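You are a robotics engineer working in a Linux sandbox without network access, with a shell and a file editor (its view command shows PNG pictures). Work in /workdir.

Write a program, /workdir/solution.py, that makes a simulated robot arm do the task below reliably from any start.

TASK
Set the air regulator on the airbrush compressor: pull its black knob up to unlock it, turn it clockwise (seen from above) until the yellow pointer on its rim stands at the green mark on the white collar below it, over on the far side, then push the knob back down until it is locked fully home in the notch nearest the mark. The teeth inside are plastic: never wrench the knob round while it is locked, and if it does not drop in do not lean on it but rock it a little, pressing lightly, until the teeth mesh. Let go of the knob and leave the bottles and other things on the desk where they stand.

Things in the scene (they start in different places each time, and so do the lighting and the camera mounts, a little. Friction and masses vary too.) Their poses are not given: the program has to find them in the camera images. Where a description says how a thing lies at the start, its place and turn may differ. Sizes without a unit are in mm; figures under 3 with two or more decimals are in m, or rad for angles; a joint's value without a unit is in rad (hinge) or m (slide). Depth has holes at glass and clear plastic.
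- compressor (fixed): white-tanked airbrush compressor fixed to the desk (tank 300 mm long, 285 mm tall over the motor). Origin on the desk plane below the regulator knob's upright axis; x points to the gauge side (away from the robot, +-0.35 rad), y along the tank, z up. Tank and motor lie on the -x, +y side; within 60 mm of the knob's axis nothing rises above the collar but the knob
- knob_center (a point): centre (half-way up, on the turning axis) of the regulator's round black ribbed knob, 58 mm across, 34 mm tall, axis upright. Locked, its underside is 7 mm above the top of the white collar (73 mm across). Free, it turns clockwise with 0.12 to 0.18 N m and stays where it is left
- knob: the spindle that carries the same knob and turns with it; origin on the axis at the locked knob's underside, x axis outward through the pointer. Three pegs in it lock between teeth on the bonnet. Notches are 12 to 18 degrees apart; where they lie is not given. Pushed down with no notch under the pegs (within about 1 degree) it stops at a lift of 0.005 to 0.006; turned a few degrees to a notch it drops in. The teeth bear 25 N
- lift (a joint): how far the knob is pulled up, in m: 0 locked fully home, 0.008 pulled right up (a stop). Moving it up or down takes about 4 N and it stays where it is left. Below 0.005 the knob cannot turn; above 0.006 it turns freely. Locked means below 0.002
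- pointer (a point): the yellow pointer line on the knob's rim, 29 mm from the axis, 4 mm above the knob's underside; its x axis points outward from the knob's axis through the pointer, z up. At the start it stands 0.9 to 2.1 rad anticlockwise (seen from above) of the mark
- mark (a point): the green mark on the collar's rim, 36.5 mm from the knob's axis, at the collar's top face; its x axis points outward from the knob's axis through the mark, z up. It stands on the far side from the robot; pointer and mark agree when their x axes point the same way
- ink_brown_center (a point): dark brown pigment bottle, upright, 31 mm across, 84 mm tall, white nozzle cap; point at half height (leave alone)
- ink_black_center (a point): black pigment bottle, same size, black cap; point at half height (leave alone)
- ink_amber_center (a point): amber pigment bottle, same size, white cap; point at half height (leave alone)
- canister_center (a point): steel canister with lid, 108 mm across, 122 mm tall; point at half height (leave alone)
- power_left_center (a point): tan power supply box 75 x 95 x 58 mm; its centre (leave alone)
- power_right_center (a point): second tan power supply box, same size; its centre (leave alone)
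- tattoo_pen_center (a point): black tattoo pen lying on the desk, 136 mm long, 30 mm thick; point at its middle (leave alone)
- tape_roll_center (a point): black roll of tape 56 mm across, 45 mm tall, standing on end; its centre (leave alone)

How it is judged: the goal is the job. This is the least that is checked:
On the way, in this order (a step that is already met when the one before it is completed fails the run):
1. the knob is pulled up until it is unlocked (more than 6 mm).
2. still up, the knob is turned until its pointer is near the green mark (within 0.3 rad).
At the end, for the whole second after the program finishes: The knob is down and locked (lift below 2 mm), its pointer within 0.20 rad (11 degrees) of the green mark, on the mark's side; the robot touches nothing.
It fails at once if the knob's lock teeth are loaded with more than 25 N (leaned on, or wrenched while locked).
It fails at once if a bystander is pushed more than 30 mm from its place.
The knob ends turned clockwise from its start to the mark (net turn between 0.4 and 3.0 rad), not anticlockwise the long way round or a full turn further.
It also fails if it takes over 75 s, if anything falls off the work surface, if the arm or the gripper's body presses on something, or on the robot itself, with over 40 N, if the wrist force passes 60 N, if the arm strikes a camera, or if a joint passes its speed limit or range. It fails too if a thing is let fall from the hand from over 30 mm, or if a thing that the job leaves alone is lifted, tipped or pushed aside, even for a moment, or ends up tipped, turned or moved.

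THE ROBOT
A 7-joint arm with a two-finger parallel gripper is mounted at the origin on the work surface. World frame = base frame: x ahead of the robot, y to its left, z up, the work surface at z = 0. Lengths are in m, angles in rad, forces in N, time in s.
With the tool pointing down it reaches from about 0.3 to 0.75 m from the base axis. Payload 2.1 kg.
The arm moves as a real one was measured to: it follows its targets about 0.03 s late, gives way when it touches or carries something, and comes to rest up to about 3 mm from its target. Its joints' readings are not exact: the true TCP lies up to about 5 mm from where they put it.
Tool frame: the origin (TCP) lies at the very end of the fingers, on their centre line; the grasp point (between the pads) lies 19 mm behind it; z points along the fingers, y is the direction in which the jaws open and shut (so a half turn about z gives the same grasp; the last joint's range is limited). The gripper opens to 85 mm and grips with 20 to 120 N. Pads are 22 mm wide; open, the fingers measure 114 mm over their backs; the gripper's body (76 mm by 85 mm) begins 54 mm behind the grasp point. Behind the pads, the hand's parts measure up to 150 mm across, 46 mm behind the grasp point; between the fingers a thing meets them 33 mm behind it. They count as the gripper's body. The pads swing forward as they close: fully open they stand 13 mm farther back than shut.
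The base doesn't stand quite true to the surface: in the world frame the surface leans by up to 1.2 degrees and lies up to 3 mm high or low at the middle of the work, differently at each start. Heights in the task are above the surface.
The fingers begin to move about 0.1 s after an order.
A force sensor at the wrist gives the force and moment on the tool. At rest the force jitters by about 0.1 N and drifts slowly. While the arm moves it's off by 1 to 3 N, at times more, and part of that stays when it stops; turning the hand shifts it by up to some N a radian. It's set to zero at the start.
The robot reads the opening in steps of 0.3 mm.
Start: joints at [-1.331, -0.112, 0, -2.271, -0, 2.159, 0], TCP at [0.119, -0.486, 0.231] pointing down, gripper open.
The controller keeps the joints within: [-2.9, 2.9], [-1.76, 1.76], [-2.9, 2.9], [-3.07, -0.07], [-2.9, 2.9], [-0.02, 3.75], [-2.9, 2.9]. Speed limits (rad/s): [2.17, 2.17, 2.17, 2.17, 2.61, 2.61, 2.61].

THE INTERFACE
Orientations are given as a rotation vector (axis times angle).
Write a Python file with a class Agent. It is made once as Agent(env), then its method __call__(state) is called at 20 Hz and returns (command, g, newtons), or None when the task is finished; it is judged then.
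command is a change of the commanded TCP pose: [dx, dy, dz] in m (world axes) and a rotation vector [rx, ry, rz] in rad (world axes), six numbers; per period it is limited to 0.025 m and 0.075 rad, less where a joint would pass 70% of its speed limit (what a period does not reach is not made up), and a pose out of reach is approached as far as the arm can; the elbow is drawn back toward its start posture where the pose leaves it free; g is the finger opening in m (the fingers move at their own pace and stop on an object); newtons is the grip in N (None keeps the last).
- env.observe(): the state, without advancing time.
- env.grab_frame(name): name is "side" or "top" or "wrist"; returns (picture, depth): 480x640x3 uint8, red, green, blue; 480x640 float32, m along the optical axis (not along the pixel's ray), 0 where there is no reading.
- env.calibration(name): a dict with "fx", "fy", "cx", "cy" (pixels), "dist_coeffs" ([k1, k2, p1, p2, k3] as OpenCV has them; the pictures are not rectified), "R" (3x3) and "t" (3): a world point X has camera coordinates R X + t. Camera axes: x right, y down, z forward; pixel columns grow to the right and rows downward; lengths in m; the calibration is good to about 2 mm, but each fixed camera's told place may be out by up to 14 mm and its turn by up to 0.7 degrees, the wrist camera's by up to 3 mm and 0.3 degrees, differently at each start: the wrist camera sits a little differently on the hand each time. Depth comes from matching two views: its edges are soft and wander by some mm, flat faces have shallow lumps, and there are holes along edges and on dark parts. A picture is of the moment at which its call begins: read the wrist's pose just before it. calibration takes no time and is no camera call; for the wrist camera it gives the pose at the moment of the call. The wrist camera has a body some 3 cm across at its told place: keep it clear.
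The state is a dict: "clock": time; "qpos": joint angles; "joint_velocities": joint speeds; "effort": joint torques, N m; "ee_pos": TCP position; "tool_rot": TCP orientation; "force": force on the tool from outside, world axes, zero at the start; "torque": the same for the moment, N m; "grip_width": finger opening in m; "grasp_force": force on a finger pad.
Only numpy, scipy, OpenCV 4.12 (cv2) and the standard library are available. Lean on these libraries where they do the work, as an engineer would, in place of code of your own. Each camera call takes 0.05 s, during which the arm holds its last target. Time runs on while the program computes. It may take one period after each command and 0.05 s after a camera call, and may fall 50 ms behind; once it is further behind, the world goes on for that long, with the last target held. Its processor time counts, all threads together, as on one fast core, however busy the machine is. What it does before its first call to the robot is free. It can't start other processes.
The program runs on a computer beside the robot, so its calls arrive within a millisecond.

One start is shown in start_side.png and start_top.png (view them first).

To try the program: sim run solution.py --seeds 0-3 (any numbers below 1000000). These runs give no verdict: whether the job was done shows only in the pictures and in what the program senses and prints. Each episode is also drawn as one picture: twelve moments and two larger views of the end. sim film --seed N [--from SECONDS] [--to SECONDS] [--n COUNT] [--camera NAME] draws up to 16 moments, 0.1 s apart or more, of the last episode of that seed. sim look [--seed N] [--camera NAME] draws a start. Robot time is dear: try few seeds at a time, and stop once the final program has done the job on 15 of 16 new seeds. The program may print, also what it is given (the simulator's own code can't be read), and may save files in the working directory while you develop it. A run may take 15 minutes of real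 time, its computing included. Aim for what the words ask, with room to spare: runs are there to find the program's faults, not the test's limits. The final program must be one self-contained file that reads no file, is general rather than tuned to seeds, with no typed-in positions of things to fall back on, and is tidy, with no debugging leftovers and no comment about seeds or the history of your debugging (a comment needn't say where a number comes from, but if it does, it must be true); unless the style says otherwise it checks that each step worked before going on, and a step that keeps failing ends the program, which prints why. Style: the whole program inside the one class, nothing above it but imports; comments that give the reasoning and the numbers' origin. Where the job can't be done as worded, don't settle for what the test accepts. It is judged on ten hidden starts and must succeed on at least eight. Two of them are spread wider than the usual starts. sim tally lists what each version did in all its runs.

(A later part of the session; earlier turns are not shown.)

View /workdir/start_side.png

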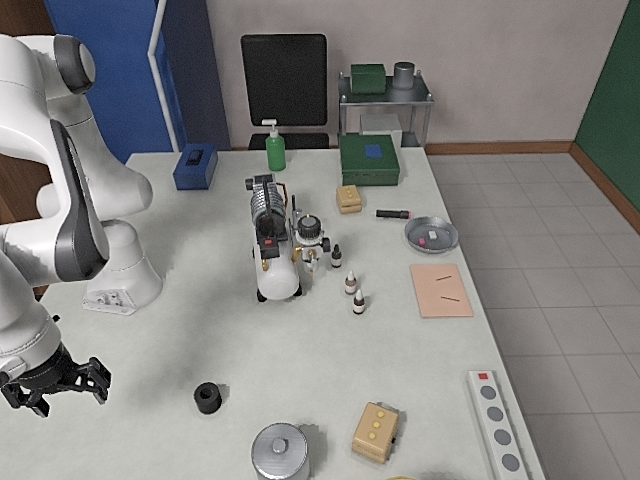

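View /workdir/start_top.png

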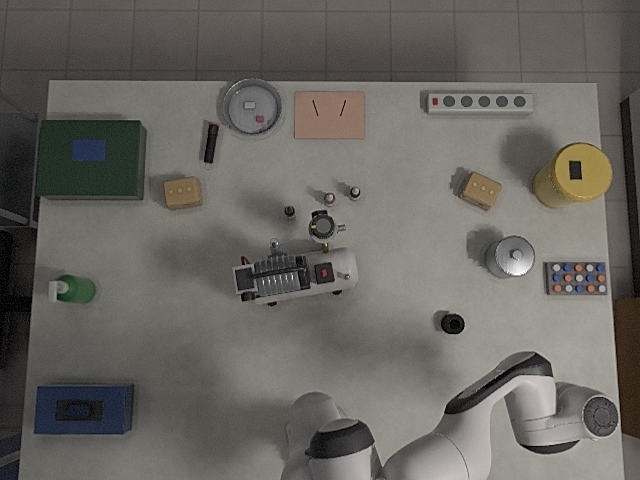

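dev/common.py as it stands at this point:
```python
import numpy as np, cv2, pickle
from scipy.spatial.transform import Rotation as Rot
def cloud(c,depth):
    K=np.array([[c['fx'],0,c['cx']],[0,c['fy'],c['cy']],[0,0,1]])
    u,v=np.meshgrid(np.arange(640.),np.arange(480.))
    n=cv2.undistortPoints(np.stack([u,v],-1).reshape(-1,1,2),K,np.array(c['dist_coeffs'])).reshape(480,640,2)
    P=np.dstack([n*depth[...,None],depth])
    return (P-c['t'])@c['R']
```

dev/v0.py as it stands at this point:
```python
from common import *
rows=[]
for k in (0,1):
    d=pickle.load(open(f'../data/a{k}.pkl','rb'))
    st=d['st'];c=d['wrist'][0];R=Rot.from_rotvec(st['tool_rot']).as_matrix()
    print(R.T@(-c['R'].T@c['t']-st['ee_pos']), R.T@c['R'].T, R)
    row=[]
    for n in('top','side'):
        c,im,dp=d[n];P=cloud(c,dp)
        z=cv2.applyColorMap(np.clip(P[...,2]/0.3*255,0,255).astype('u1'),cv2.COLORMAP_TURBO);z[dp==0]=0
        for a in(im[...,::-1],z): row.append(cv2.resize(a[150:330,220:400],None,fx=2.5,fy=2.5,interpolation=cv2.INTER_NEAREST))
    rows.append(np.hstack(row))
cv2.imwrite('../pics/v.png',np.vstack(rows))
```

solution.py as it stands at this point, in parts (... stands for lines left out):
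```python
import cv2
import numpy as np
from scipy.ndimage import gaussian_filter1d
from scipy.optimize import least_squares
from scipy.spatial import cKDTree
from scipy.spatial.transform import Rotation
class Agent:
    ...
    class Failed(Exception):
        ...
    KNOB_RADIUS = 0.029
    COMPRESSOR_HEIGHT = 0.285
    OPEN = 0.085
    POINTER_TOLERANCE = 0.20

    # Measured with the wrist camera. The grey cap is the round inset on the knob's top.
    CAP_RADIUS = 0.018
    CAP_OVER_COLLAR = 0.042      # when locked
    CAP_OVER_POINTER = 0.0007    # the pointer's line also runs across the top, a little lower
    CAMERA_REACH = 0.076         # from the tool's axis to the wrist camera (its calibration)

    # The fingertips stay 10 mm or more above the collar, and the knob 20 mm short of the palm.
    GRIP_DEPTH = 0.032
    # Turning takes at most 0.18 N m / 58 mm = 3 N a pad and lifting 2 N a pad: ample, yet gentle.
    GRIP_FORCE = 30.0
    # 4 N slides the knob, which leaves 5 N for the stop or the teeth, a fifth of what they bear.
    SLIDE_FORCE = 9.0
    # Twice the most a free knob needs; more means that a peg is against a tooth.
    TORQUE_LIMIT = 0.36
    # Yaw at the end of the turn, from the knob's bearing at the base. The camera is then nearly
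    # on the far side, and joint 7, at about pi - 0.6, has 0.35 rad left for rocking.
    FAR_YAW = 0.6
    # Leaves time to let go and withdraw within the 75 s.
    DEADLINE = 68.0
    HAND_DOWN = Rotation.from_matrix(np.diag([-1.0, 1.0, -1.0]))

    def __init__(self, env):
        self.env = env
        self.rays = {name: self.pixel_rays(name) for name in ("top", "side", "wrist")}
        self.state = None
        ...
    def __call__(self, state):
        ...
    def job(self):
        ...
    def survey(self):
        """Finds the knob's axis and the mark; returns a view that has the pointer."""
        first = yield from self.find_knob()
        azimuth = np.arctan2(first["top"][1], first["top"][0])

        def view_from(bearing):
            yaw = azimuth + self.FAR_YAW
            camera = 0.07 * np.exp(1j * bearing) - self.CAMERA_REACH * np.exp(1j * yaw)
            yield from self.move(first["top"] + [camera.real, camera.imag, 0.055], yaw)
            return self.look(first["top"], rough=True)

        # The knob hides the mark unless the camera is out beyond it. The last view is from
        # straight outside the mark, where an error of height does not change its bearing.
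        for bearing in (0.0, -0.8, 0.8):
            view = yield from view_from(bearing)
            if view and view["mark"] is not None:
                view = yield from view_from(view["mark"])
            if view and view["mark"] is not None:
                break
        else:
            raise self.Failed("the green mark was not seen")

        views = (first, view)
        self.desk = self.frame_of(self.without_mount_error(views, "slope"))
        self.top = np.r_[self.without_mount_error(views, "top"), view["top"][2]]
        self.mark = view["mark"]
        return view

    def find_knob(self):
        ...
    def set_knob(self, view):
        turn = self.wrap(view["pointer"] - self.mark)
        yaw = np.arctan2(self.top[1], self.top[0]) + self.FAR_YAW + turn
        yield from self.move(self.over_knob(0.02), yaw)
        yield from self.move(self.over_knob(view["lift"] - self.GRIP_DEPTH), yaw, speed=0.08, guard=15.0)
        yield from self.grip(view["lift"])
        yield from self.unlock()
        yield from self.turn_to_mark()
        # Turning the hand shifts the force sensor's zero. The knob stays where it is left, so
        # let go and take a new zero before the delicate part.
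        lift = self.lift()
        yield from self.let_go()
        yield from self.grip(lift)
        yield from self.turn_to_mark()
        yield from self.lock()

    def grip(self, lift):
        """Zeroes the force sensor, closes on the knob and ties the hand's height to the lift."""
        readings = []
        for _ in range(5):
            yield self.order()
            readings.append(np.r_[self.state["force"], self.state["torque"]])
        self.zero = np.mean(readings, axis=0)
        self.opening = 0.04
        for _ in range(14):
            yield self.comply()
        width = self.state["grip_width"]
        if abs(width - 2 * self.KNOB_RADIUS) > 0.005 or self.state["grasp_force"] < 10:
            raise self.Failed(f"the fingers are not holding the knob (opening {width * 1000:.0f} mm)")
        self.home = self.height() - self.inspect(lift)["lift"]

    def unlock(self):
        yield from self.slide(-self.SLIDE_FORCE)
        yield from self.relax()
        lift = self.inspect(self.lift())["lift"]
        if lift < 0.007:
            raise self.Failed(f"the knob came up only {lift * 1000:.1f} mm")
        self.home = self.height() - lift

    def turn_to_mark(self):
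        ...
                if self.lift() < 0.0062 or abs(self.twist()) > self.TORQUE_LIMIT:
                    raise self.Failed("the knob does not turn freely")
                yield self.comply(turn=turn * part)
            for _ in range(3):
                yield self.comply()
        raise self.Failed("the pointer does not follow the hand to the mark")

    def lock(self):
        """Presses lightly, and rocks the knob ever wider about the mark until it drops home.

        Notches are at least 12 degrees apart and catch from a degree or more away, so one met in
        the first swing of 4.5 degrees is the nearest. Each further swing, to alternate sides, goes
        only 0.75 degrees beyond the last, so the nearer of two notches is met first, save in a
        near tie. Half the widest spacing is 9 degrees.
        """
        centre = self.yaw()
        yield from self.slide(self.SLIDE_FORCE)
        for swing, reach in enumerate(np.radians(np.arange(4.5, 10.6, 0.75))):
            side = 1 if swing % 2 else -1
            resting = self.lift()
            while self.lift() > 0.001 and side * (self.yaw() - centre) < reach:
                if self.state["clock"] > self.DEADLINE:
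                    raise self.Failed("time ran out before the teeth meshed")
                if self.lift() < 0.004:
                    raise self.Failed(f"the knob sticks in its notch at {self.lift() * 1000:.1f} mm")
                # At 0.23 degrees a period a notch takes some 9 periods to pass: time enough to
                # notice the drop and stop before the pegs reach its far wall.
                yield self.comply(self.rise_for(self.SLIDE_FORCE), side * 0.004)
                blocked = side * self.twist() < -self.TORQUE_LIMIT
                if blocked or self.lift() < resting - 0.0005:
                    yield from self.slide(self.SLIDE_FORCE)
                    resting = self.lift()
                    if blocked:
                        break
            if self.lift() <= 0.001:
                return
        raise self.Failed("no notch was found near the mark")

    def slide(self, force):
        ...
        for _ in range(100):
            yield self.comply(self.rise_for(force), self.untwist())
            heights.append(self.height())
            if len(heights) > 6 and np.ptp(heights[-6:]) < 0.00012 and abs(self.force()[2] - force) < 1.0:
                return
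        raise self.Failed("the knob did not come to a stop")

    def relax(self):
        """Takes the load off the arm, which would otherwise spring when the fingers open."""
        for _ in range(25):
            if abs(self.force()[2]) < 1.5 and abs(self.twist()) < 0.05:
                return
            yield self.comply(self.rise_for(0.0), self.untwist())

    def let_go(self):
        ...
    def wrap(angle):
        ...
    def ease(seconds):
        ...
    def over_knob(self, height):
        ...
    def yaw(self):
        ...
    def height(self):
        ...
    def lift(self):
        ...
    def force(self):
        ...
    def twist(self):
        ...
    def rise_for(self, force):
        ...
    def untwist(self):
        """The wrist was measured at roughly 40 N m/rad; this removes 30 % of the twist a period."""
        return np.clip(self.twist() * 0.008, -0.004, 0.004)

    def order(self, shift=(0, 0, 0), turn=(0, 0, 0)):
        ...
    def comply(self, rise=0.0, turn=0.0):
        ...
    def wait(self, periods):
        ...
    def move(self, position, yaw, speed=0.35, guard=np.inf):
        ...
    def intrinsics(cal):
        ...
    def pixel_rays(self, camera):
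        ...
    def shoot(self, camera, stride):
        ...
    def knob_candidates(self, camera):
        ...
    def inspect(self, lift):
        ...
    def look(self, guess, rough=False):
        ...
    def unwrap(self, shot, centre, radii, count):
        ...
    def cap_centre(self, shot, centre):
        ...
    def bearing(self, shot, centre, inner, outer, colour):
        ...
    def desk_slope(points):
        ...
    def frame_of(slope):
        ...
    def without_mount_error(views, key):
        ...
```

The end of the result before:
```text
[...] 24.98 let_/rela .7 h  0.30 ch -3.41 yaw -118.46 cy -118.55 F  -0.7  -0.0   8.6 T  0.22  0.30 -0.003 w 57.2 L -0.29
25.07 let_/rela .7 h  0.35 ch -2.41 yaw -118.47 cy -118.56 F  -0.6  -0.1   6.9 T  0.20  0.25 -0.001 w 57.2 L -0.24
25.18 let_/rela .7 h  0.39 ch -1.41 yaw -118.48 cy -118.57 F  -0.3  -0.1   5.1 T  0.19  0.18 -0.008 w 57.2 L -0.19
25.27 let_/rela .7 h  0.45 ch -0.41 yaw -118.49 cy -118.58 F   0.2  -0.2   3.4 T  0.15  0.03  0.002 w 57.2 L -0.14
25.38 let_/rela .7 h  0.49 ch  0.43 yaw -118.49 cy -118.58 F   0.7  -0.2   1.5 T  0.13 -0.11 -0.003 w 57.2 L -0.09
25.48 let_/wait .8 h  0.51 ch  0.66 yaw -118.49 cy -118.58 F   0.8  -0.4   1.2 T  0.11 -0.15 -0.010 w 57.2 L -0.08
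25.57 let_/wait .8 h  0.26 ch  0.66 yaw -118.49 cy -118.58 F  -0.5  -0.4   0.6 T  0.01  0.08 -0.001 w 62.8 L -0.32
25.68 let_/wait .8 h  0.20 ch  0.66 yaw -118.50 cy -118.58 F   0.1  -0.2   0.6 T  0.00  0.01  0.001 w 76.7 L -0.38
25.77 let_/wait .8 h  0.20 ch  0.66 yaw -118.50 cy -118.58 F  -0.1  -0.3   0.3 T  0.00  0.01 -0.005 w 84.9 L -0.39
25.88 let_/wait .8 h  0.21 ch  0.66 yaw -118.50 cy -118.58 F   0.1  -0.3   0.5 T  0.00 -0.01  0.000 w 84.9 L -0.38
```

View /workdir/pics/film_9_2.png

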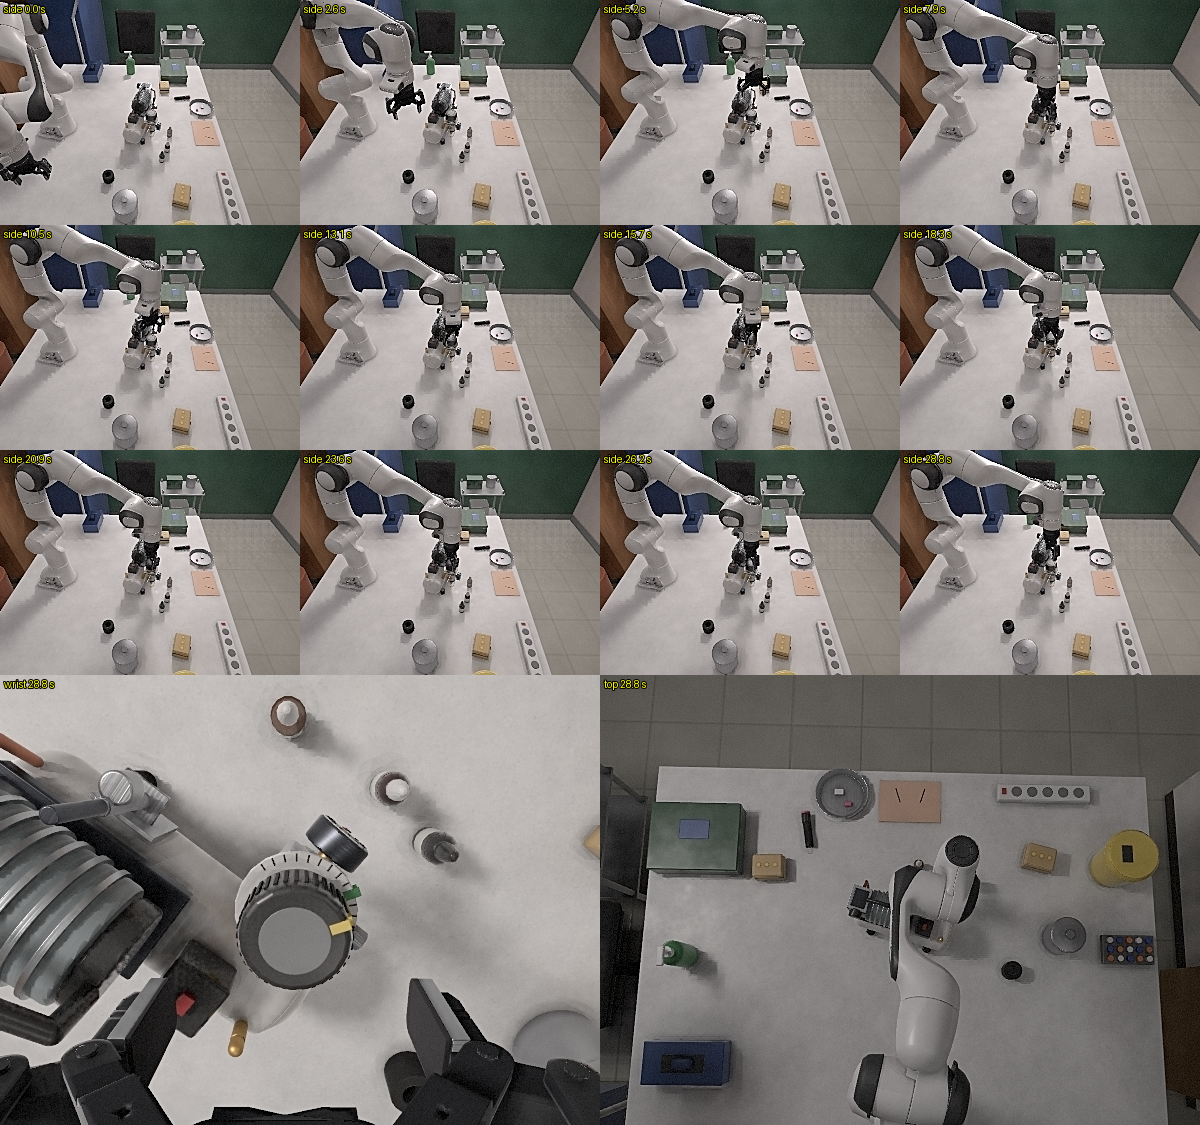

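```bash
cd /workdir; python3 - <<'E'
s=open('solution.py').read()
i=s.index('    def lock(self)');j=s.index('    def relax(')
s=s[:i]+'''    def mesh(self):
        """Presses lightly, and rocks the knob ever wider about the mark until the teeth mesh.

        Notches are at least 12 degrees apart and catch from a degree or more away, so one met in
        the first swing of 4.5 degrees is the nearest. Each further swing, to alternate sides, goes
        only 0.75 degrees beyond the last, so the nearer of two notches is met first, save in a
        near tie. Half the widest spacing is 9 degrees.
        """
        centre = self.yaw()
        yield from self.slide(self.ROCK_FORCE)
        for swing, reach in enumerate(np.radians(np.arange(4.5, 10.6, 0.75))):
            side = 1 if swing % 2 else -1
            resting = self.lift()
            blocked = False
            while not blocked and self.lift() > self.MESHED and side * (self.yaw() - centre) < reach:
                if self.state["clock"] > self.DEADLINE:
                    raise self.Failed("time ran out before the teeth meshed")
                # At 0.23 degrees a period a notch takes some 9 periods to pass: time enough to
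                # notice the drop and stop before the pegs reach its far wall.
                yield self.comply(self.rise_for(self.ROCK_FORCE), side * 0.004)
                blocked = -side * self.twist() > self.TORQUE_LIMIT
                if blocked or self.lift() < resting - 0.0005:
                    yield from self.slide(self.ROCK_FORCE)
                    resting = self.lift()
            if self.lift() <= self.MESHED:
                return
        raise self.Failed("no notch was found near the mark")

    def seat(self):
        """Presses the meshed knob home, easing it either way if a peg hangs on a tooth's flank."""
        for side in (1, -1, 1, -1):
            yield from self.slide(self.SLIDE_FORCE)
            if self.lift() < 0.0005:
                return
            for _ in range(15):
                # 0.2 N m just overcomes the knob's own friction, so the teeth feel little of it.
                if -side * self.twist() > 0.2 or self.lift() < 0.0005:
                    break
                yield self.comply(self.rise_for(self.SLIDE_FORCE), side * 0.0015)
        if self.lift() >= 0.0005:
            raise self.Failed(f"the knob sticks in its notch at {self.lift() * 1000:.1f} mm")

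    def slide(self, force):
        """Presses (force > 0) or pulls the knob until it has stopped both sliding and turning.

        The wrist gives way to twist, which lets the teeth's flanks steer the pegs into the notch.
        """
        track = []
        for _ in range(120):
            if self.state["clock"] > self.DEADLINE + 2:
                raise self.Failed("time ran out")
            yield self.comply(self.rise_for(force), self.untwist())
            track.append((self.height(), self.yaw()))
            still = len(track) > 6 and np.all(np.ptp(track[-6:], axis=0) < (0.00012, 0.0012))
            if still and abs(self.force()[2] - force) < 1.0:
                return
        raise self.Failed("the knob did not come to a stop")

'''+s[j:]
s=s.replace("        yield from self.lock()\n","        yield from self.mesh()\n        yield from self.seat()\n")
s=s.replace('''    # Twice the most a free knob needs; more means that a peg is against a tooth.
    TORQUE_LIMIT = 0.36
''','''    # Lighter while the pegs ride on the teeth, yet enough to send the knob into a notch.
    ROCK_FORCE = 7.0
    # A free knob needs up to 0.18 N m and riding on the teeth was seen to add about 0.1.
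    # Well over their sum means that a peg is against a tooth.
    TORQUE_LIMIT = 0.40
    # Resting on the teeth the lift is 5 mm or more; the arm's flex makes it read up to 0.5 mm less.
    MESHED = 0.004
''')
s=s.replace("removes 30 % of the twist a period","removes half of the twist a period").replace("self.twist() * 0.008","self.twist() * 0.012")
s=s.replace("DEADLINE = 68.0","DEADLINE = 67.0")
open('solution.py','w').write(s)
s=open('dev/wrap.txt').read()
s=s.replace("        print('%.1f'%s.state['clock'],s.phase,","        if v is None or k.get('rough') or s.phase=='free': print('%.1f'%s.state['clock'],s.phase,")
s=s.replace("            pickle.dump((s.log","""            import itertools
            print(' '.join('%s:%.1f(T%.2f,L%.1f)'%(k,g[0]['clock'],max(abs(l['torque'][2]-l['zero'][5]) for l in g),g[-1]['lift']*1e3) for k,g in ((k,list(g)) for k,g in itertools.groupby(L,lambda l:l['phase']))))
            pickle.dump((s.log""")
open('dev/wrap.txt','w').write(s)
E
cat solution.py dev/wrap.txt > dev/t.py; sim run dev/t.py --seeds 0;  sim run dev/t.py --seeds 5-9
```

```text
seed 0: ran (25.31 s, 0.16 s of it while the program computed)
  peaks (forces smoothed over 0.04 s; joint_speed as a share of its limit): {'wrist_N': 8.68, 'joint_speed': 0.45}
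  printed:
    4.4 free {'top': [0.5626, -0.1091, 0.2444], 'lift': 0.0004, 'pointer': 1.1542, 'mark': None, 'slope': [-0.0062, 0.013], 'yaw': 2.2043}
    7.3 free {'top': [0.5581, -0.1117, 0.2446], 'lift': 0.0, 'pointer': 1.1625, 'mark': -0.0668, 'slope': [-0.0072, 0.0198], 'yaw': 0.4087}
    7.7 free {'top': [0.5581, -0.1117, 0.2446], 'lift': -0.0001, 'pointer': 1.163, 'mark': -0.0658, 'slope': [-0.0073, 0.0197], 'yaw': 0.4075}
    24.0 free {'top': [0.5578, -0.1118, 0.2445], 'lift': 0.0002, 'pointer': -0.1298, 'mark': -0.0662, 'slope': None, 'yaw': 0.3533}
    Done: lift 0.2 mm, pointer -3.7 degrees from the mark.
    maxT 0.244 maxF 9.2 q7 2.58
    grip:10.9(T0.08,L217.4) unlo/slid:11.9(T0.02,L8.4) unlo/rela:13.4(T0.01,L8.2) turn:14.0(T0.16,L7.9) let_/rela:16.0(T0.15,L7.9) let_/wait:16.2(T0.05,L7.9) grip:16.7(T0.02,L7.9) mesh/slid:17.7(T0.01,L5.0) mesh:18.7(T0.24,L4.5) mesh/slid:19.4(T0.06,L3.3) seat/slid:19.9(T0.07,L-0.3) let_/rela:21.3(T0.01,L-0.1) let_/wait:22.0(T0.01,L-0.5)
    data/run_558_-109.pkl
seed 0 drawn, picture: /workdir/pics/film_10_0.png
1 run
seed 5: ran (28.82 s, 0.22 s of it while the program computed)
  peaks (forces smoothed over 0.04 s; joint_speed as a share of its limit): {'wrist_N': 9.2, 'joint_speed': 0.44}
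  printed:
    5.0 free {'top': [0.4933, 0.0067, 0.2407], 'lift': -0.0002, 'pointer': 1.3368, 'mark': None, 'slope': [-0.0056, 0.0198], 'yaw': 2.3975}
    8.3 free {'top': [0.4958, 0.0023, 0.2409], 'lift': -0.0001, 'pointer': 1.3478, 'mark': -0.7003, 'slope': [-0.0056, 0.02], 'yaw': 0.6136}
    9.7 free {'top': [0.4961, 0.002, 0.241], 'lift': -0.0002, 'pointer': 1.3498, 'mark': -0.698, 'slope': [-0.0056, 0.0197], 'yaw': 0.6139}
    27.5 free {'top': [0.4955, 0.0021, 0.2408], 'lift': -0.0001, 'pointer': -0.727, 'mark': -0.7042, 'slope': None, 'yaw': 0.5862}
    Done: lift -0.1 mm, pointer -1.7 degrees from the mark.
    maxT 0.178 maxF 9.1 q7 2.54
    grip:14.3(T0.01,L211.8) unlo/slid:15.2(T0.02,L8.1) unlo/rela:16.7(T0.02,L8.0) turn:17.2(T0.16,L7.7) let_/rela:20.7(T0.16,L7.7) let_/wait:21.0(T0.05,L7.6) grip:21.5(T0.03,L7.7) mesh/slid:22.4(T0.02,L4.4) mesh:23.6(T0.18,L4.3) seat/slid:23.8(T0.09,L-0.6) let_/rela:25.3(T0.01,L-0.4) let_/wait:25.9(T0.01,L-0.8)
    data/run_492_2.pkl
seed 6: ran (30.97 s, 0.17 s of it while the program computed)
  peaks (forces smoothed over 0.04 s; joint_speed as a share of its limit): {'wrist_N': 8.71, 'joint_speed': 0.44}
  printed:
    4.5 free {'top': [0.6315, -0.1218, 0.2461], 'lift': 0.0001, 'pointer': 1.4022, 'mark': None, 'slope': [-0.0165, 0.008], 'yaw': 2.1898}
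    7.4 free {'top': [0.6297, -0.1255, 0.2459], 'lift': -0.0001, 'pointer': 1.4163, 'mark': -0.2912, 'slope': [-0.02, 0.0107], 'yaw': 0.4098}
    8.3 free {'top': [0.6297, -0.1255, 0.2459], 'lift': -0.0004, 'pointer': 1.4155, 'mark': -0.2882, 'slope': [-0.02, 0.0108], 'yaw': 0.4057}
    29.6 free {'top': [0.6299, -0.1254, 0.2457], 'lift': 0.0, 'pointer': -0.1827, 'mark': -0.2955, 'slope': None, 'yaw': 0.523}
    Done: lift 0.0 mm, pointer +6.0 degrees from the mark.
    maxT 0.261 maxF 9.0 q7 2.60
    grip:12.5(T0.02,L226.4) unlo/slid:13.4(T0.02,L8.2) unlo/rela:15.1(T0.01,L8.0) turn:15.7(T0.17,L7.6) let_/rela:18.7(T0.15,L7.6) let_/wait:19.1(T0.03,L7.9) grip:19.6(T0.02,L7.8) mesh/slid:20.5(T0.01,L4.7) mesh:21.6(T0.26,L4.4) mesh/slid:24.8(T0.09,L-0.5) seat/slid:26.6(T0.01,L-0.6) let_/rela:27.0(T0.01,L-0.3) let_/wait:27.6(T0.01,L-0.7)
    data/run_629_-123.pkl
seed 7: ran (26.07 s, 0.17 s of it while the program computed)
  peaks (forces smoothed over 0.04 s; joint_speed as a share of its limit): {'wrist_N': 8.44, 'joint_speed': 0.43}
  printed:
    5.1 free {'top': [0.5666, 0.1253, 0.2471], 'lift': -0.0001, 'pointer': 1.3109, 'mark': None, 'slope': [0.0095, 0.0173], 'yaw': 2.6104}
    8.0 free {'top': [0.5653, 0.1235, 0.2472], 'lift': 0.0001, 'pointer': 1.322, 'mark': 0.2005, 'slope': [0.004, 0.0173], 'yaw': 0.8179}
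    8.5 free {'top': [0.5653, 0.1236, 0.2472], 'lift': 0.0, 'pointer': 1.3198, 'mark': 0.1972, 'slope': [0.004, 0.0172], 'yaw': 0.8141}
    24.7 free {'top': [0.5654, 0.1234, 0.2471], 'lift': 0.0002, 'pointer': 0.2356, 'mark': 0.1899, 'slope': None, 'yaw': 0.8746}
    Done: lift 0.2 mm, pointer +2.2 degrees from the mark.
    maxT 0.147 maxF 9.0 q7 2.50
    grip:12.0(T0.08,L209.7) unlo/slid:12.9(T0.01,L8.2) unlo/rela:14.5(T0.02,L8.0) turn:15.1(T0.15,L7.9) let_/rela:16.9(T0.13,L7.9) let_/wait:17.2(T0.03,L7.5) grip:17.7(T0.02,L7.6) mesh/slid:18.7(T0.09,L-0.2) seat/slid:21.7(T0.01,L-0.3) let_/rela:22.1(T0.02,L-0.1) let_/wait:22.7(T0.01,L-0.2)
    data/run_564_124.pkl
seed 8: ran (28.73 s, 0.13 s of it while the program computed)
  peaks (forces smoothed over 0.04 s; joint_speed as a share of its limit): {'wrist_N': 8.64, 'joint_speed': 0.45}
  printed:
    4.8 free {'top': [0.5613, 0.0458, 0.2433], 'lift': -0.0, 'pointer': 1.6929, 'mark': None, 'slope': [-0.0083, 0.0032], 'yaw': 2.4565}
    8.0 free {'top': [0.5594, 0.0441, 0.2433], 'lift': -0.0001, 'pointer': 1.7037, 'mark': 0.0517, 'slope': [-0.0111, -0.0003], 'yaw': 0.6816}
    8.5 free {'top': [0.5594, 0.0442, 0.2433], 'lift': 0.0, 'pointer': 1.7062, 'mark': 0.0498, 'slope': [-0.0111, -0.0003], 'yaw': 0.6799}
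    27.4 free {'top': [0.5591, 0.044, 0.2432], 'lift': 0.0, 'pointer': 0.1043, 'mark': 0.0403, 'slope': None, 'yaw': 0.7501}
    Done: lift 0.0 mm, pointer +3.1 degrees from the mark.
    maxT 0.273 maxF 9.0 q7 2.59
    grip:12.6(T0.02,L218.0) unlo/slid:13.5(T0.01,L8.1) unlo/rela:15.1(T0.01,L7.9) turn:15.6(T0.19,L7.7) let_/rela:18.1(T0.18,L7.7) let_/wait:18.4(T0.04,L7.2) grip:18.9(T0.06,L7.3) mesh/slid:19.9(T0.02,L4.5) mesh:21.0(T0.27,L4.0) mesh/slid:23.4(T0.09,L-0.5) seat/slid:24.8(T0.02,L-0.6) let_/rela:25.2(T0.01,L-0.3) let_/wait:25.8(T0.01,L-0.6)
    data/run_559_45.pkl
seed 9: ran (26.12 s, 0.12 s of it while the program computed)
  peaks (forces smoothed over 0.04 s; joint_speed as a share of its limit): {'wrist_N': 9.03, 'joint_speed': 0.44}
  printed:
    4.9 free {'top': [0.5053, -0.0035, 0.2439], 'lift': 0.0001, 'pointer': 1.6902, 'mark': 0.6924, 'slope': [-0.0202, -0.002], 'yaw': 2.3921}
    7.8 free {'top': [0.5049, -0.0087, 0.2439], 'lift': -0.0002, 'pointer': 1.7026, 'mark': 0.6983, 'slope': [-0.0161, -0.0027], 'yaw': 0.593}
    9.3 free {'top': [0.5047, -0.0087, 0.2437], 'lift': -0.0002, 'pointer': 1.702, 'mark': 0.6922, 'slope': [-0.0165, -0.0036], 'yaw': 0.5946}
    24.8 free {'top': [0.5047, -0.0088, 0.2438], 'lift': -0.0002, 'pointer': 0.6693, 'mark': 0.692, 'slope': None, 'yaw': 0.5753}
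    Done: lift -0.2 mm, pointer -1.3 degrees from the mark.
    maxT 0.146 maxF 9.1 q7 2.56
    grip:12.6(T0.02,L221.4) unlo/slid:13.6(T0.02,L7.8) unlo/rela:15.1(T0.01,L7.6) turn:15.6(T0.15,L7.4) let_/rela:17.4(T0.14,L7.4) let_/wait:17.7(T0.04,L7.1) grip:18.2(T0.01,L7.2) mesh/slid:19.1(T0.08,L-0.7) seat/slid:22.2(T0.01,L-0.8) let_/rela:22.6(T0.01,L-0.6) let_/wait:23.2(T0.01,L-0.9)
    data/run_503_-5.pkl
seed 5 drawn, picture: /workdir/pics/film_15_5.png
seed 6 drawn, picture: /workdir/pics/film_15_6.png
seed 7 drawn, picture: /workdir/pics/film_15_7.png
seed 8 drawn, picture: /workdir/pics/film_15_8.png
seed 9 drawn, picture: /workdir/pics/film_15_9.png
5 run
```

```bash
cd /workdir; python3 - <<'E'
s=open('solution.py').read()
s=s.replace("CAP_OVER_POINTER = 0.0007","CAP_OVER_POINTER = 0.0004")
s=s.replace('''        yield from self.slide(self.ROCK_FORCE)
        for swing''','''        yield from self.slide(self.ROCK_FORCE)
        # Arm and fingers flex by some 0.5 mm under the load, so measure the lift afresh.
        self.measure_lift(self.lift())
        for swing''')
s=s.replace('''        self.home = self.height() - self.inspect(lift)["lift"]
''','''        self.measure_lift(lift)

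    def measure_lift(self, expected):
        """Ties the hand's height to the lift that the camera sees."""
        self.home = self.height() - self.inspect(expected)["lift"]
''')
s=s.replace("Zeroes the force sensor, closes on the knob and ties the hand's height to the lift.","Zeroes the force sensor and closes on the knob, whose lift is known roughly.")
s=s.replace('''        lift = self.inspect(self.lift())["lift"]
        if lift < 0.007:
            raise self.Failed(f"the knob came up only {lift * 1000:.1f} mm")
        self.home = self.height() - lift
''','''        self.measure_lift(self.lift())
        if self.lift() < 0.007:
            raise self.Failed(f"the knob came up only {self.lift() * 1000:.1f} mm")
''')
s=s.replace('''    # Resting on the teeth the lift is 5 mm or more; the arm's flex makes it read up to 0.5 mm less.
    MESHED = 0.004
''','''    # Resting on the teeth the lift is 5 mm or more; 1 mm lower the pegs must be in a notch.
    MESHED = 0.004
    # Fully home, within the error of the measured lift.
    SEATED = 0.0007
''')
s=s.replace("self.lift() < 0.0005","self.lift() < self.SEATED").replace("self.lift() >= 0.0005","self.lift() >= self.SEATED")
open('solution.py','w').write(s)
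E
cat > dev/v4.py <<'E'
import sys,glob;sys.path.insert(0,'.');sys.path.insert(0,'dev')
from common import *
from solution import Agent
def mk(c,im,dp):
    class E:
        calibration=lambda s,n:c
        grab_frame=lambda s,n:(im,dp)
    return Agent(E())
for k in (0,1):
    d=pickle.load(open(f'data/a{k}.pkl','rb'))
    for n in('top','side'): print(n,np.round(mk(*d[n]).knob_candidates(n),3).tolist())
for f in glob.glob('data/run*'):
    log,fr=pickle.load(open(f,'rb'));n,t,c,im,dp=fr[0]
    print(f,np.round(mk(c,im,dp).knob_candidates(n),3).tolist())
E
python3 dev/v4.py
cat solution.py dev/wrap.txt | sed 's/self.mark = view\["mark"\]/self.mark = view["mark"] - 0.04/' > dev/t.py; sim run dev/t.py --seeds 6
```

```text
top [[0.564, -0.115, 0.239], [0.361, 0.658, 0.206]]
side [[0.553, -0.119, 0.244]]
top [[0.535, 0.04, 0.239], [0.337, 0.677, 0.197]]
side [[0.55, 0.016, 0.237]]
data/run_503_-5.pkl [[0.513, -0.004, 0.234], [0.374, 0.675, 0.185]]
data/run_558_-109.pkl [[0.567, -0.112, 0.239], [0.476, -0.073, 0.185]]
data/run_564_124.pkl [[0.57, 0.122, 0.242], [0.342, 0.658, 0.198]]
data/run_559_45.pkl [[0.565, 0.032, 0.247], [0.35, 0.65, 0.193]]
data/run_567_-46.pkl [[0.553, -0.05, 0.229], [0.354, 0.67, 0.179]]
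data/run_559_-109.pkl [[0.561, -0.112, 0.241], [0.466, -0.076, 0.185]]
data/run_629_-123.pkl [[0.618, -0.132, 0.248], [0.519, -0.117, 0.192]]
data/run_547_25.pkl [[0.533, 0.045, 0.235], [0.34, 0.676, 0.198]]
data/run_536_-103.pkl [[0.55, -0.107, 0.251], [0.361, 0.653, 0.209]]
data/run_492_2.pkl [[0.498, -0.001, 0.23], [0.352, 0.658, 0.19]]
seed 6: ran (28.27 s, 0.12 s of it while the program computed)
  peaks (forces smoothed over 0.04 s; joint_speed as a share of its limit): {'wrist_N': 8.99, 'joint_speed': 0.44}
  printed:
    4.5 free {'top': [0.6314, -0.1218, 0.2462], 'lift': 0.0001, 'pointer': 1.4057, 'mark': None, 'slope': [-0.0164, 0.0079], 'yaw': 2.2036}
    7.4 free {'top': [0.6297, -0.1254, 0.2459], 'lift': -0.0002, 'pointer': 1.4095, 'mark': -0.2922, 'slope': [-0.0202, 0.0107], 'yaw': 0.4098}
    8.3 free {'top': [0.6297, -0.1255, 0.2458], 'lift': -0.0003, 'pointer': 1.4101, 'mark': -0.2881, 'slope': [-0.02, 0.0108], 'yaw': 0.4058}
    26.9 free {'top': [0.6294, -0.1255, 0.2457], 'lift': -0.0, 'pointer': -0.3909, 'mark': -0.2953, 'slope': None, 'yaw': 0.3395}
    Done: lift -0.0 mm, pointer -3.6 degrees from the mark.
    maxT 0.249 maxF 9.0 q7 2.60
    grip:12.5(T0.02,L226.4) unlo/slid:13.5(T0.02,L8.2) unlo/rela:15.1(T0.01,L8.0) turn:15.7(T0.17,L7.6) let_/rela:18.8(T0.15,L7.6) let_/wait:19.1(T0.06,L7.8) grip:19.6(T0.02,L7.7) mesh/slid:20.6(T0.01,L4.7) mesh:21.7(T0.25,L4.6) mesh/slid:22.3(T0.09,L3.2) seat/slid:23.1(T0.06,L-0.4) let_/rela:24.7(T0.02,L-0.1) let_/wait:25.3(T0.01,L-0.7)
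    data/run_629_-123.pkl
seed 6 drawn, picture: /workdir/pics/film_16_6.png
1 run
```

```bash
cd /workdir; sim run solution.py --seeds 100-107 | grep -v drawn
```

```text
seed 100: ran (27.18 s, 0.13 s of it while the program computed)
  peaks (forces smoothed over 0.04 s; joint_speed as a share of its limit): {'wrist_N': 8.67, 'joint_speed': 0.45}
  printed:
    Done: lift -0.1 mm, pointer -1.0 degrees from the mark.
seed 101: ran (29.37 s, 0.22 s of it while the program computed)
  peaks (forces smoothed over 0.04 s; joint_speed as a share of its limit): {'wrist_N': 8.28, 'joint_speed': 0.45}
  printed:
    Done: lift -0.1 mm, pointer +3.8 degrees from the mark.
seed 102: ran (27.43 s, 0.18 s of it while the program computed)
  peaks (forces smoothed over 0.04 s; joint_speed as a share of its limit): {'wrist_N': 8.5, 'joint_speed': 0.44}
  printed:
    Done: lift -0.0 mm, pointer +5.2 degrees from the mark.
seed 103: ran (25.21 s, 0.21 s of it while the program computed)
  peaks (forces smoothed over 0.04 s; joint_speed as a share of its limit): {'wrist_N': 9.06, 'joint_speed': 0.44}
  printed:
    Done: lift -0.0 mm, pointer +0.4 degrees from the mark.
seed 104: ran (27.06 s, 0.11 s of it while the program computed)
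  peaks (forces smoothed over 0.04 s; joint_speed as a share of its limit): {'wrist_N': 8.71, 'joint_speed': 0.44}
  printed:
    Done: lift 0.0 mm, pointer +0.5 degrees from the mark.
seed 105: ran (27.31 s, 0.26 s of it while the program computed)
  peaks (forces smoothed over 0.04 s; joint_speed as a share of its limit): {'wrist_N': 8.95, 'joint_speed': 0.43}
  printed:
    Done: lift 0.0 mm, pointer -5.3 degrees from the mark.
seed 106: ran (26.78 s, 0.13 s of it while the program computed)
  peaks (forces smoothed over 0.04 s; joint_speed as a share of its limit): {'wrist_N': 9.02, 'joint_speed': 0.45}
  printed:
    Done: lift 0.1 mm, pointer +1.0 degrees from the mark.
seed 107: ran (27.51 s, 0.06 s of it while the program computed)
  peaks (forces smoothed over 0.04 s; joint_speed as a share of its limit): {'wrist_N': 8.74, 'joint_speed': 0.45}
  printed:
    Done: lift -0.1 mm, pointer +6.1 degrees from the mark.
8 run
```

```bash
cd /workdir; sim run solution.py --seeds 108-115; sim tally
```

```text
seed 108: ran (23.94 s, 0.19 s of it while the program computed)
  peaks (forces smoothed over 0.04 s; joint_speed as a share of its limit): {'wrist_N': 9.04, 'joint_speed': 0.44}
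  printed:
    Done: lift -0.0 mm, pointer +0.1 degrees from the mark.
seed 109: ran (26.17 s, 0.17 s of it while the program computed)
  peaks (forces smoothed over 0.04 s; joint_speed as a share of its limit): {'wrist_N': 8.95, 'joint_speed': 0.44}
  printed:
    Done: lift 0.1 mm, pointer -3.3 degrees from the mark.
seed 110: ran (26.47 s, 0.17 s of it while the program computed)
  peaks (forces smoothed over 0.04 s; joint_speed as a share of its limit): {'wrist_N': 8.8, 'joint_speed': 0.45}
  printed:
    Done: lift -0.2 mm, pointer -1.4 degrees from the mark.
seed 111: ran (26.1 s, 0.15 s of it while the program computed)
  peaks (forces smoothed over 0.04 s; joint_speed as a share of its limit): {'wrist_N': 8.64, 'joint_speed': 0.45}
  printed:
    Done: lift -0.4 mm, pointer -4.7 degrees from the mark.
seed 112: ran (28.17 s, 0.12 s of it while the program computed)
  peaks (forces smoothed over 0.04 s; joint_speed as a share of its limit): {'wrist_N': 8.77, 'joint_speed': 0.43}
  printed:
    Done: lift 0.3 mm, pointer -1.3 degrees from the mark.
seed 113: ran (30.26 s, 0.06 s of it while the program computed)
  peaks (forces smoothed over 0.04 s; joint_speed as a share of its limit): {'wrist_N': 8.71, 'joint_speed': 0.44}
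  printed:
    Done: lift -0.1 mm, pointer +2.3 degrees from the mark.
seed 114: ran (25.8 s, 0.15 s of it while the program computed)
  peaks (forces smoothed over 0.04 s; joint_speed as a share of its limit): {'wrist_N': 8.66, 'joint_speed': 0.45}
  printed:
    Done: lift -0.1 mm, pointer -3.6 degrees from the mark.
seed 115: ran (25.31 s, 0.21 s of it while the program computed)
  peaks (forces smoothed over 0.04 s; joint_speed as a share of its limit): {'wrist_N': 8.54, 'joint_speed': 0.45}
  printed:
    Done: lift -0.2 mm, pointer +0.6 degrees from the mark.
seed 108 drawn, picture: /workdir/pics/film_32_108.png
seed 109 drawn, picture: /workdir/pics/film_32_109.png
seed 110 drawn, picture: /workdir/pics/film_32_110.png
seed 111 drawn, picture: /workdir/pics/film_32_111.png
seed 112 drawn, picture: /workdir/pics/film_32_112.png
seed 113 drawn, picture: /workdir/pics/film_32_113.png
seed 114 drawn, picture: /workdir/pics/film_32_114.png
seed 115 drawn, picture: /workdir/pics/film_32_115.png
8 run
version 1, dev/cap0.py: 2 runs, on seeds 0-1; peak wrist force 0 N, highest fall 0 mm, largest shift of a thing to be left alone 0 mm
version 2, dev/cap1.py: 2 runs, on seeds 2-3; peak wrist force 3 N, highest fall 0 mm, largest shift of a thing to be left alone 0 mm
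version 3, dev/t.py: 1 runs, on seeds 4; peak wrist force 2 N, highest fall 0 mm, largest shift of a thing to be left alone 0 mm
version 4, dev/t.py: 1 runs, on seeds 4; peak wrist force 12 N, highest fall 0 mm, largest shift of a thing to be left alone 0 mm
version 5, dev/t.py: 3 runs, on seeds 0-2; peak wrist force 9 N, highest fall 0 mm, largest shift of a thing to be left alone 0 mm
version 6, dev/t.py: 6 runs, on seeds 0,5-9; peak wrist force 9 N, highest fall 0 mm, largest shift of a thing to be left alone 0 mm
version 7, dev/t.py: 1 runs, on seeds 6; peak wrist force 9 N, highest fall 0 mm, largest shift of a thing to be left alone 0 mm
version 8, solution.py as it stands: 16 runs, on seeds 100-115; peak wrist force 9 N, highest fall 0 mm, largest shift of a thing to be left alone 0 mm
```

View /workdir/pics/film_32_113.png

```bash
cd /workdir; sed -n 1,250p solution.py; grep -n -i "seed\|dbg\|open(" solution.py
```

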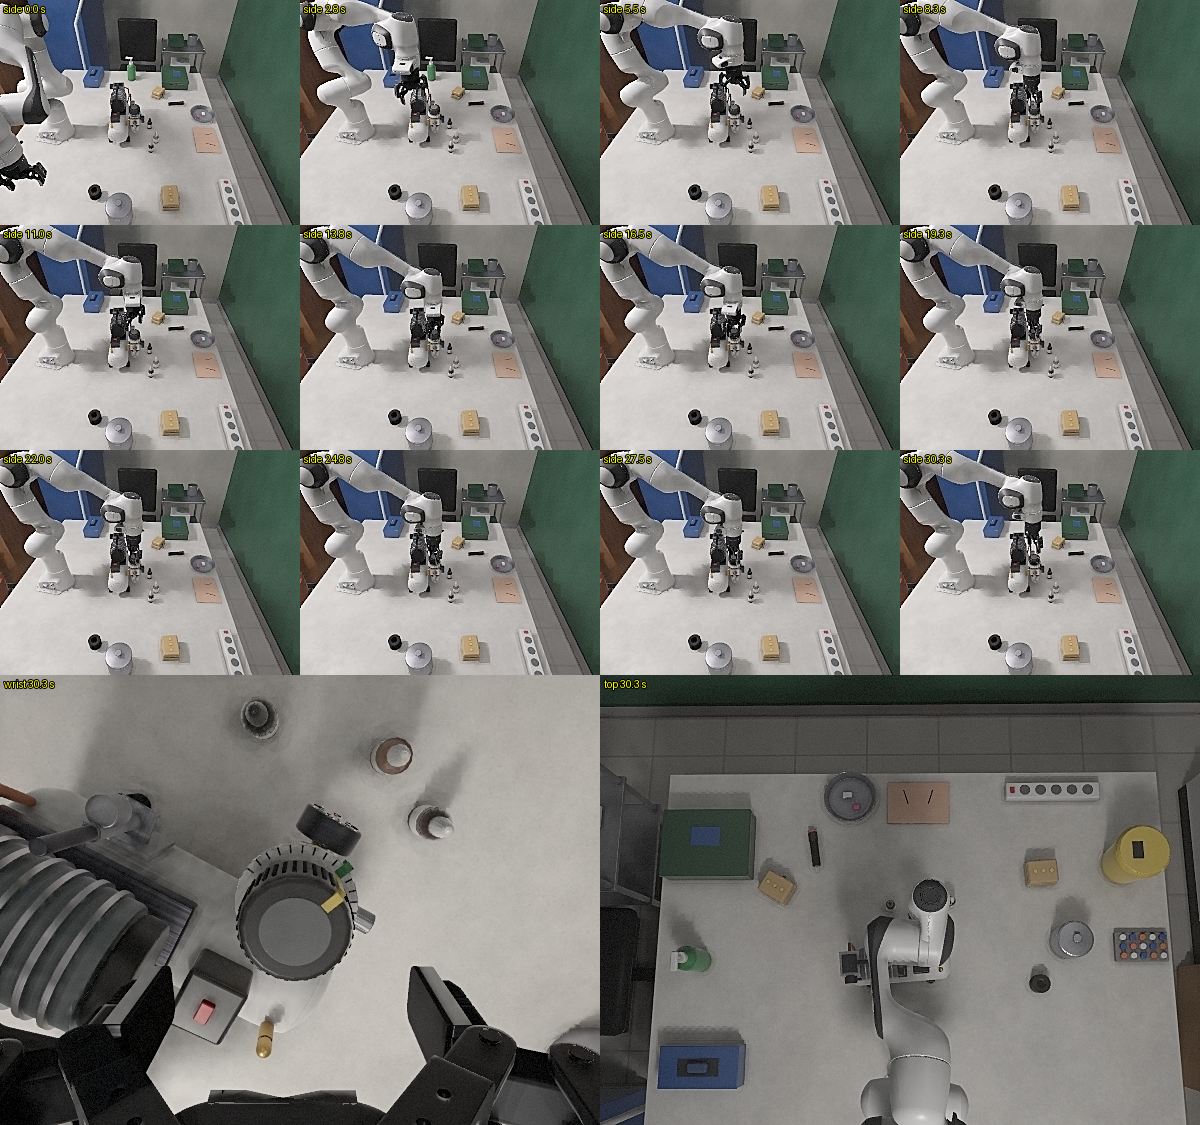

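```text
import cv2
import numpy as np
from scipy.ndimage import gaussian_filter1d
from scipy.optimize import least_squares
from scipy.spatial import cKDTree
from scipy.spatial.transform import Rotation


class Agent:
    """Unlocks the regulator's knob, turns its pointer to the green mark and locks it again.

    A fixed camera finds the knob roughly; the wrist camera measures its axis, pointer, mark and
    lift; pulling and pressing are done by force. The steps are generators that yield one command
    per period. "Yaw" is the bearing of the wrist camera from the tool's axis. Yaws and bearings
    run anticlockwise about the desk's normal, which is the knob's axis.
    """

    class Failed(Exception):
        """A step did not work; the text says why."""

    # From the task's description.
    KNOB_RADIUS = 0.029
    COMPRESSOR_HEIGHT = 0.285
    OPEN = 0.085
    POINTER_TOLERANCE = 0.20

    # Measured with the wrist camera. The grey cap is the round inset on the knob's top.
    CAP_RADIUS = 0.018
    CAP_OVER_COLLAR = 0.042      # when locked
    CAP_OVER_POINTER = 0.0004    # the pointer's line also runs across the top, a little lower
    CAMERA_REACH = 0.076         # from the tool's axis to the wrist camera (its calibration)

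    # The fingertips stay 10 mm or more above the collar, and the knob 20 mm short of the palm.
    GRIP_DEPTH = 0.032
    # Turning takes at most 0.18 N m / 58 mm = 3 N a pad and lifting 2 N a pad: ample, yet gentle.
    GRIP_FORCE = 30.0
    # 4 N slides the knob, which leaves 5 N for the stop or the teeth, a fifth of what they bear.
    SLIDE_FORCE = 9.0
    # Lighter while the pegs ride on the teeth, yet enough to send the knob into a notch.
    ROCK_FORCE = 7.0
    # A free knob needs up to 0.18 N m and riding on the teeth was seen to add about 0.1.
    # Well over their sum means that a peg is against a tooth.
    TORQUE_LIMIT = 0.40
    # Resting on the teeth the lift is 5 mm or more; 1 mm lower the pegs must be in a notch.
    MESHED = 0.004
    # Fully home, within the error of the measured lift.
    SEATED = 0.0007
    # Yaw at the end of the turn, from the knob's bearing at the base. The camera is then nearly
    # on the far side, and joint 7, at about pi - 0.6, has 0.35 rad left for rocking.
    FAR_YAW = 0.6
    # Leaves time to let go and withdraw within the 75 s.
    DEADLINE = 67.0
    HAND_DOWN = Rotation.from_matrix(np.diag([-1.0, 1.0, -1.0]))

    def __init__(self, env):
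        self.env = env
        self.rays = {name: self.pixel_rays(name) for name in ("top", "side", "wrist")}
        self.state = None
        self.opening = self.OPEN
        self.desk = Rotation.identity()   # turns the world's z into the desk's normal
        self.top = None                   # centre of the locked knob's cap
        self.mark = None                  # bearing of the green mark
        self.zero = np.zeros(6)           # the force sensor's reading with the hand free
        self.home = 0.0                   # height of the gripping hand at which the lift is nil
        self.script = self.job()

    def __call__(self, state):
        self.state = state
        return next(self.script, None)

    # ------------------------------------------------------------------ the job

    def job(self):
        try:
            view = yield from self.survey()
        except self.Failed as why:
            print(f"Gave up: {why}.")
            return
        for _ in range(3):
            try:
                yield from self.set_knob(view)
            except self.Failed as why:
                print(f"Attempt failed: {why}.")
            yield from self.let_go()
            yield from self.move(self.over_knob(0.04), self.yaw(), speed=0.15)
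            try:
                view = self.inspect(0.0)
            except self.Failed as why:
                print(f"Gave up: {why}.")
                return
            miss = self.wrap(view["pointer"] - self.mark)
            result = f"lift {view['lift'] * 1000:.1f} mm, pointer {np.degrees(miss):+.1f} degrees from the mark"
            # Both a little inside the task's limits, for the camera's error.
            if view["lift"] < 0.0012 and abs(miss) < self.POINTER_TOLERANCE - 0.015:
                print(f"Done: {result}.")
                return
            if self.state["clock"] > self.DEADLINE - 15:
                break
        print(f"Gave up: the knob is not set ({result}).")

    def survey(self):
        """Finds the knob's axis and the mark; returns a view that has the pointer."""
        first = yield from self.find_knob()
        azimuth = np.arctan2(first["top"][1], first["top"][0])

        def view_from(bearing):
            yaw = azimuth + self.FAR_YAW
            camera = 0.07 * np.exp(1j * bearing) - self.CAMERA_REACH * np.exp(1j * yaw)
            yield from self.move(first["top"] + [camera.real, camera.imag, 0.055], yaw)
            return self.look(first["top"], rough=True)

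        # The knob hides the mark unless the camera is out beyond it. The last view is from
        # straight outside the mark, where an error of height does not change its bearing.
        for bearing in (0.0, -0.8, 0.8):
            view = yield from view_from(bearing)
            if view and view["mark"] is not None:
                view = yield from view_from(view["mark"])
            if view and view["mark"] is not None:
                break
        else:
            raise self.Failed("the green mark was not seen")

        views = (first, view)
        self.desk = self.frame_of(self.without_mount_error(views, "slope"))
        self.top = np.r_[self.without_mount_error(views, "top"), view["top"][2]]
        self.mark = view["mark"]
        return view

    def find_knob(self):
        """Visits the places a fixed camera suggests until the wrist camera sees the knob."""
        clear = self.COMPRESSOR_HEIGHT + 0.07
        yield from self.move(np.r_[self.state["ee_pos"][:2], clear], self.yaw())
        for camera in ("top", "side"):
            for guess in self.knob_candidates(camera):
                # 1.8 rad from the far view's yaw, so that the two reveal the camera's mount error.
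                yaw = np.arctan2(guess[1], guess[0]) + self.FAR_YAW + 1.8
                yield from self.move(np.r_[guess[:2], max(clear, guess[2] + 0.1)], yaw)
                for _ in range(3):
                    view = self.look(guess, rough=True)
                    if view:
                        return view
        raise self.Failed("the knob was not found")

    def set_knob(self, view):
        turn = self.wrap(view["pointer"] - self.mark)
        yaw = np.arctan2(self.top[1], self.top[0]) + self.FAR_YAW + turn
        yield from self.move(self.over_knob(0.02), yaw)
        yield from self.move(self.over_knob(view["lift"] - self.GRIP_DEPTH), yaw, speed=0.08, guard=15.0)
        yield from self.grip(view["lift"])
        yield from self.unlock()
        yield from self.turn_to_mark()
        # Turning the hand shifts the force sensor's zero. The knob stays where it is left, so
        # let go and take a new zero before the delicate part.
        lift = self.lift()
        yield from self.let_go()
        yield from self.grip(lift)
        yield from self.turn_to_mark()
        yield from self.mesh()
        yield from self.seat()

    def grip(self, lift):
        """Zeroes the force sensor and closes on the knob, whose lift is known roughly."""
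        readings = []
        for _ in range(5):
            yield self.order()
            readings.append(np.r_[self.state["force"], self.state["torque"]])
        self.zero = np.mean(readings, axis=0)
        self.opening = 0.04
        for _ in range(14):
            yield self.comply()
        width = self.state["grip_width"]
        if abs(width - 2 * self.KNOB_RADIUS) > 0.005 or self.state["grasp_force"] < 10:
            raise self.Failed(f"the fingers are not holding the knob (opening {width * 1000:.0f} mm)")
        self.measure_lift(lift)

    def measure_lift(self, expected):
        """Ties the hand's height to the lift that the camera sees."""
        self.home = self.height() - self.inspect(expected)["lift"]

    def unlock(self):
        yield from self.slide(-self.SLIDE_FORCE)
        yield from self.relax()
        self.measure_lift(self.lift())
        if self.lift() < 0.007:
            raise self.Failed(f"the knob came up only {self.lift() * 1000:.1f} mm")

    def turn_to_mark(self):
        """Turns the raised knob until the camera sees the pointer within half a degree of the mark."""
        for _ in range(4):
            turn = self.wrap(self.mark - self.inspect(self.lift())["pointer"])
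            if abs(turn) < 0.009:
                return
            for part in self.ease(abs(turn) / 0.8 + 0.2):
                if self.lift() < 0.0062 or abs(self.twist()) > self.TORQUE_LIMIT:
                    raise self.Failed("the knob does not turn freely")
                yield self.comply(turn=turn * part)
            for _ in range(3):
                yield self.comply()
        raise self.Failed("the pointer does not follow the hand to the mark")

    def mesh(self):
        """Presses lightly, and rocks the knob ever wider about the mark until the teeth mesh.

        Notches are at least 12 degrees apart and catch from a degree or more away, so one met in
        the first swing of 4.5 degrees is the nearest. Each further swing, to alternate sides, goes
        only 0.75 degrees beyond the last, so the nearer of two notches is met first, save in a
        near tie. Half the widest spacing is 9 degrees.
        """
        centre = self.yaw()
        yield from self.slide(self.ROCK_FORCE)
        # Arm and fingers flex by some 0.5 mm under the load, so measure the lift afresh.
        self.measure_lift(self.lift())
        for swing, reach in enumerate(np.radians(np.arange(4.5, 10.6, 0.75))):
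            side = 1 if swing % 2 else -1
            resting = self.lift()
            blocked = False
            while not blocked and self.lift() > self.MESHED and side * (self.yaw() - centre) < reach:
                if self.state["clock"] > self.DEADLINE:
                    raise self.Failed("time ran out before the teeth meshed")
                # At 0.23 degrees a period a notch takes some 9 periods to pass: time enough to
                # notice the drop and stop before the pegs reach its far wall.
                yield self.comply(self.rise_for(self.ROCK_FORCE), side * 0.004)
                blocked = -side * self.twist() > self.TORQUE_LIMIT
                if blocked or self.lift() < resting - 0.0005:
                    yield from self.slide(self.ROCK_FORCE)
                    resting = self.lift()
            if self.lift() <= self.MESHED:
                return
        raise self.Failed("no notch was found near the mark")

    def seat(self):
        """Presses the meshed knob home, easing it either way if a peg hangs on a tooth's flank."""
        for side in (1, -1, 1, -1):
            yield from self.slide(self.SLIDE_FORCE)
            if self.lift() < self.SEATED:
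                return
            for _ in range(15):
                # 0.2 N m just overcomes the knob's own friction, so the teeth feel little of it.
                if -side * self.twist() > 0.2 or self.lift() < self.SEATED:
                    break
                yield self.comply(self.rise_for(self.SLIDE_FORCE), side * 0.0015)
        if self.lift() >= self.SEATED:
            raise self.Failed(f"the knob sticks in its notch at {self.lift() * 1000:.1f} mm")

    def slide(self, force):
        """Presses (force > 0) or pulls the knob until it has stopped both sliding and turning.

        The wrist gives way to twist, which lets the teeth's flanks steer the pegs into the notch.
        """
        track = []
```

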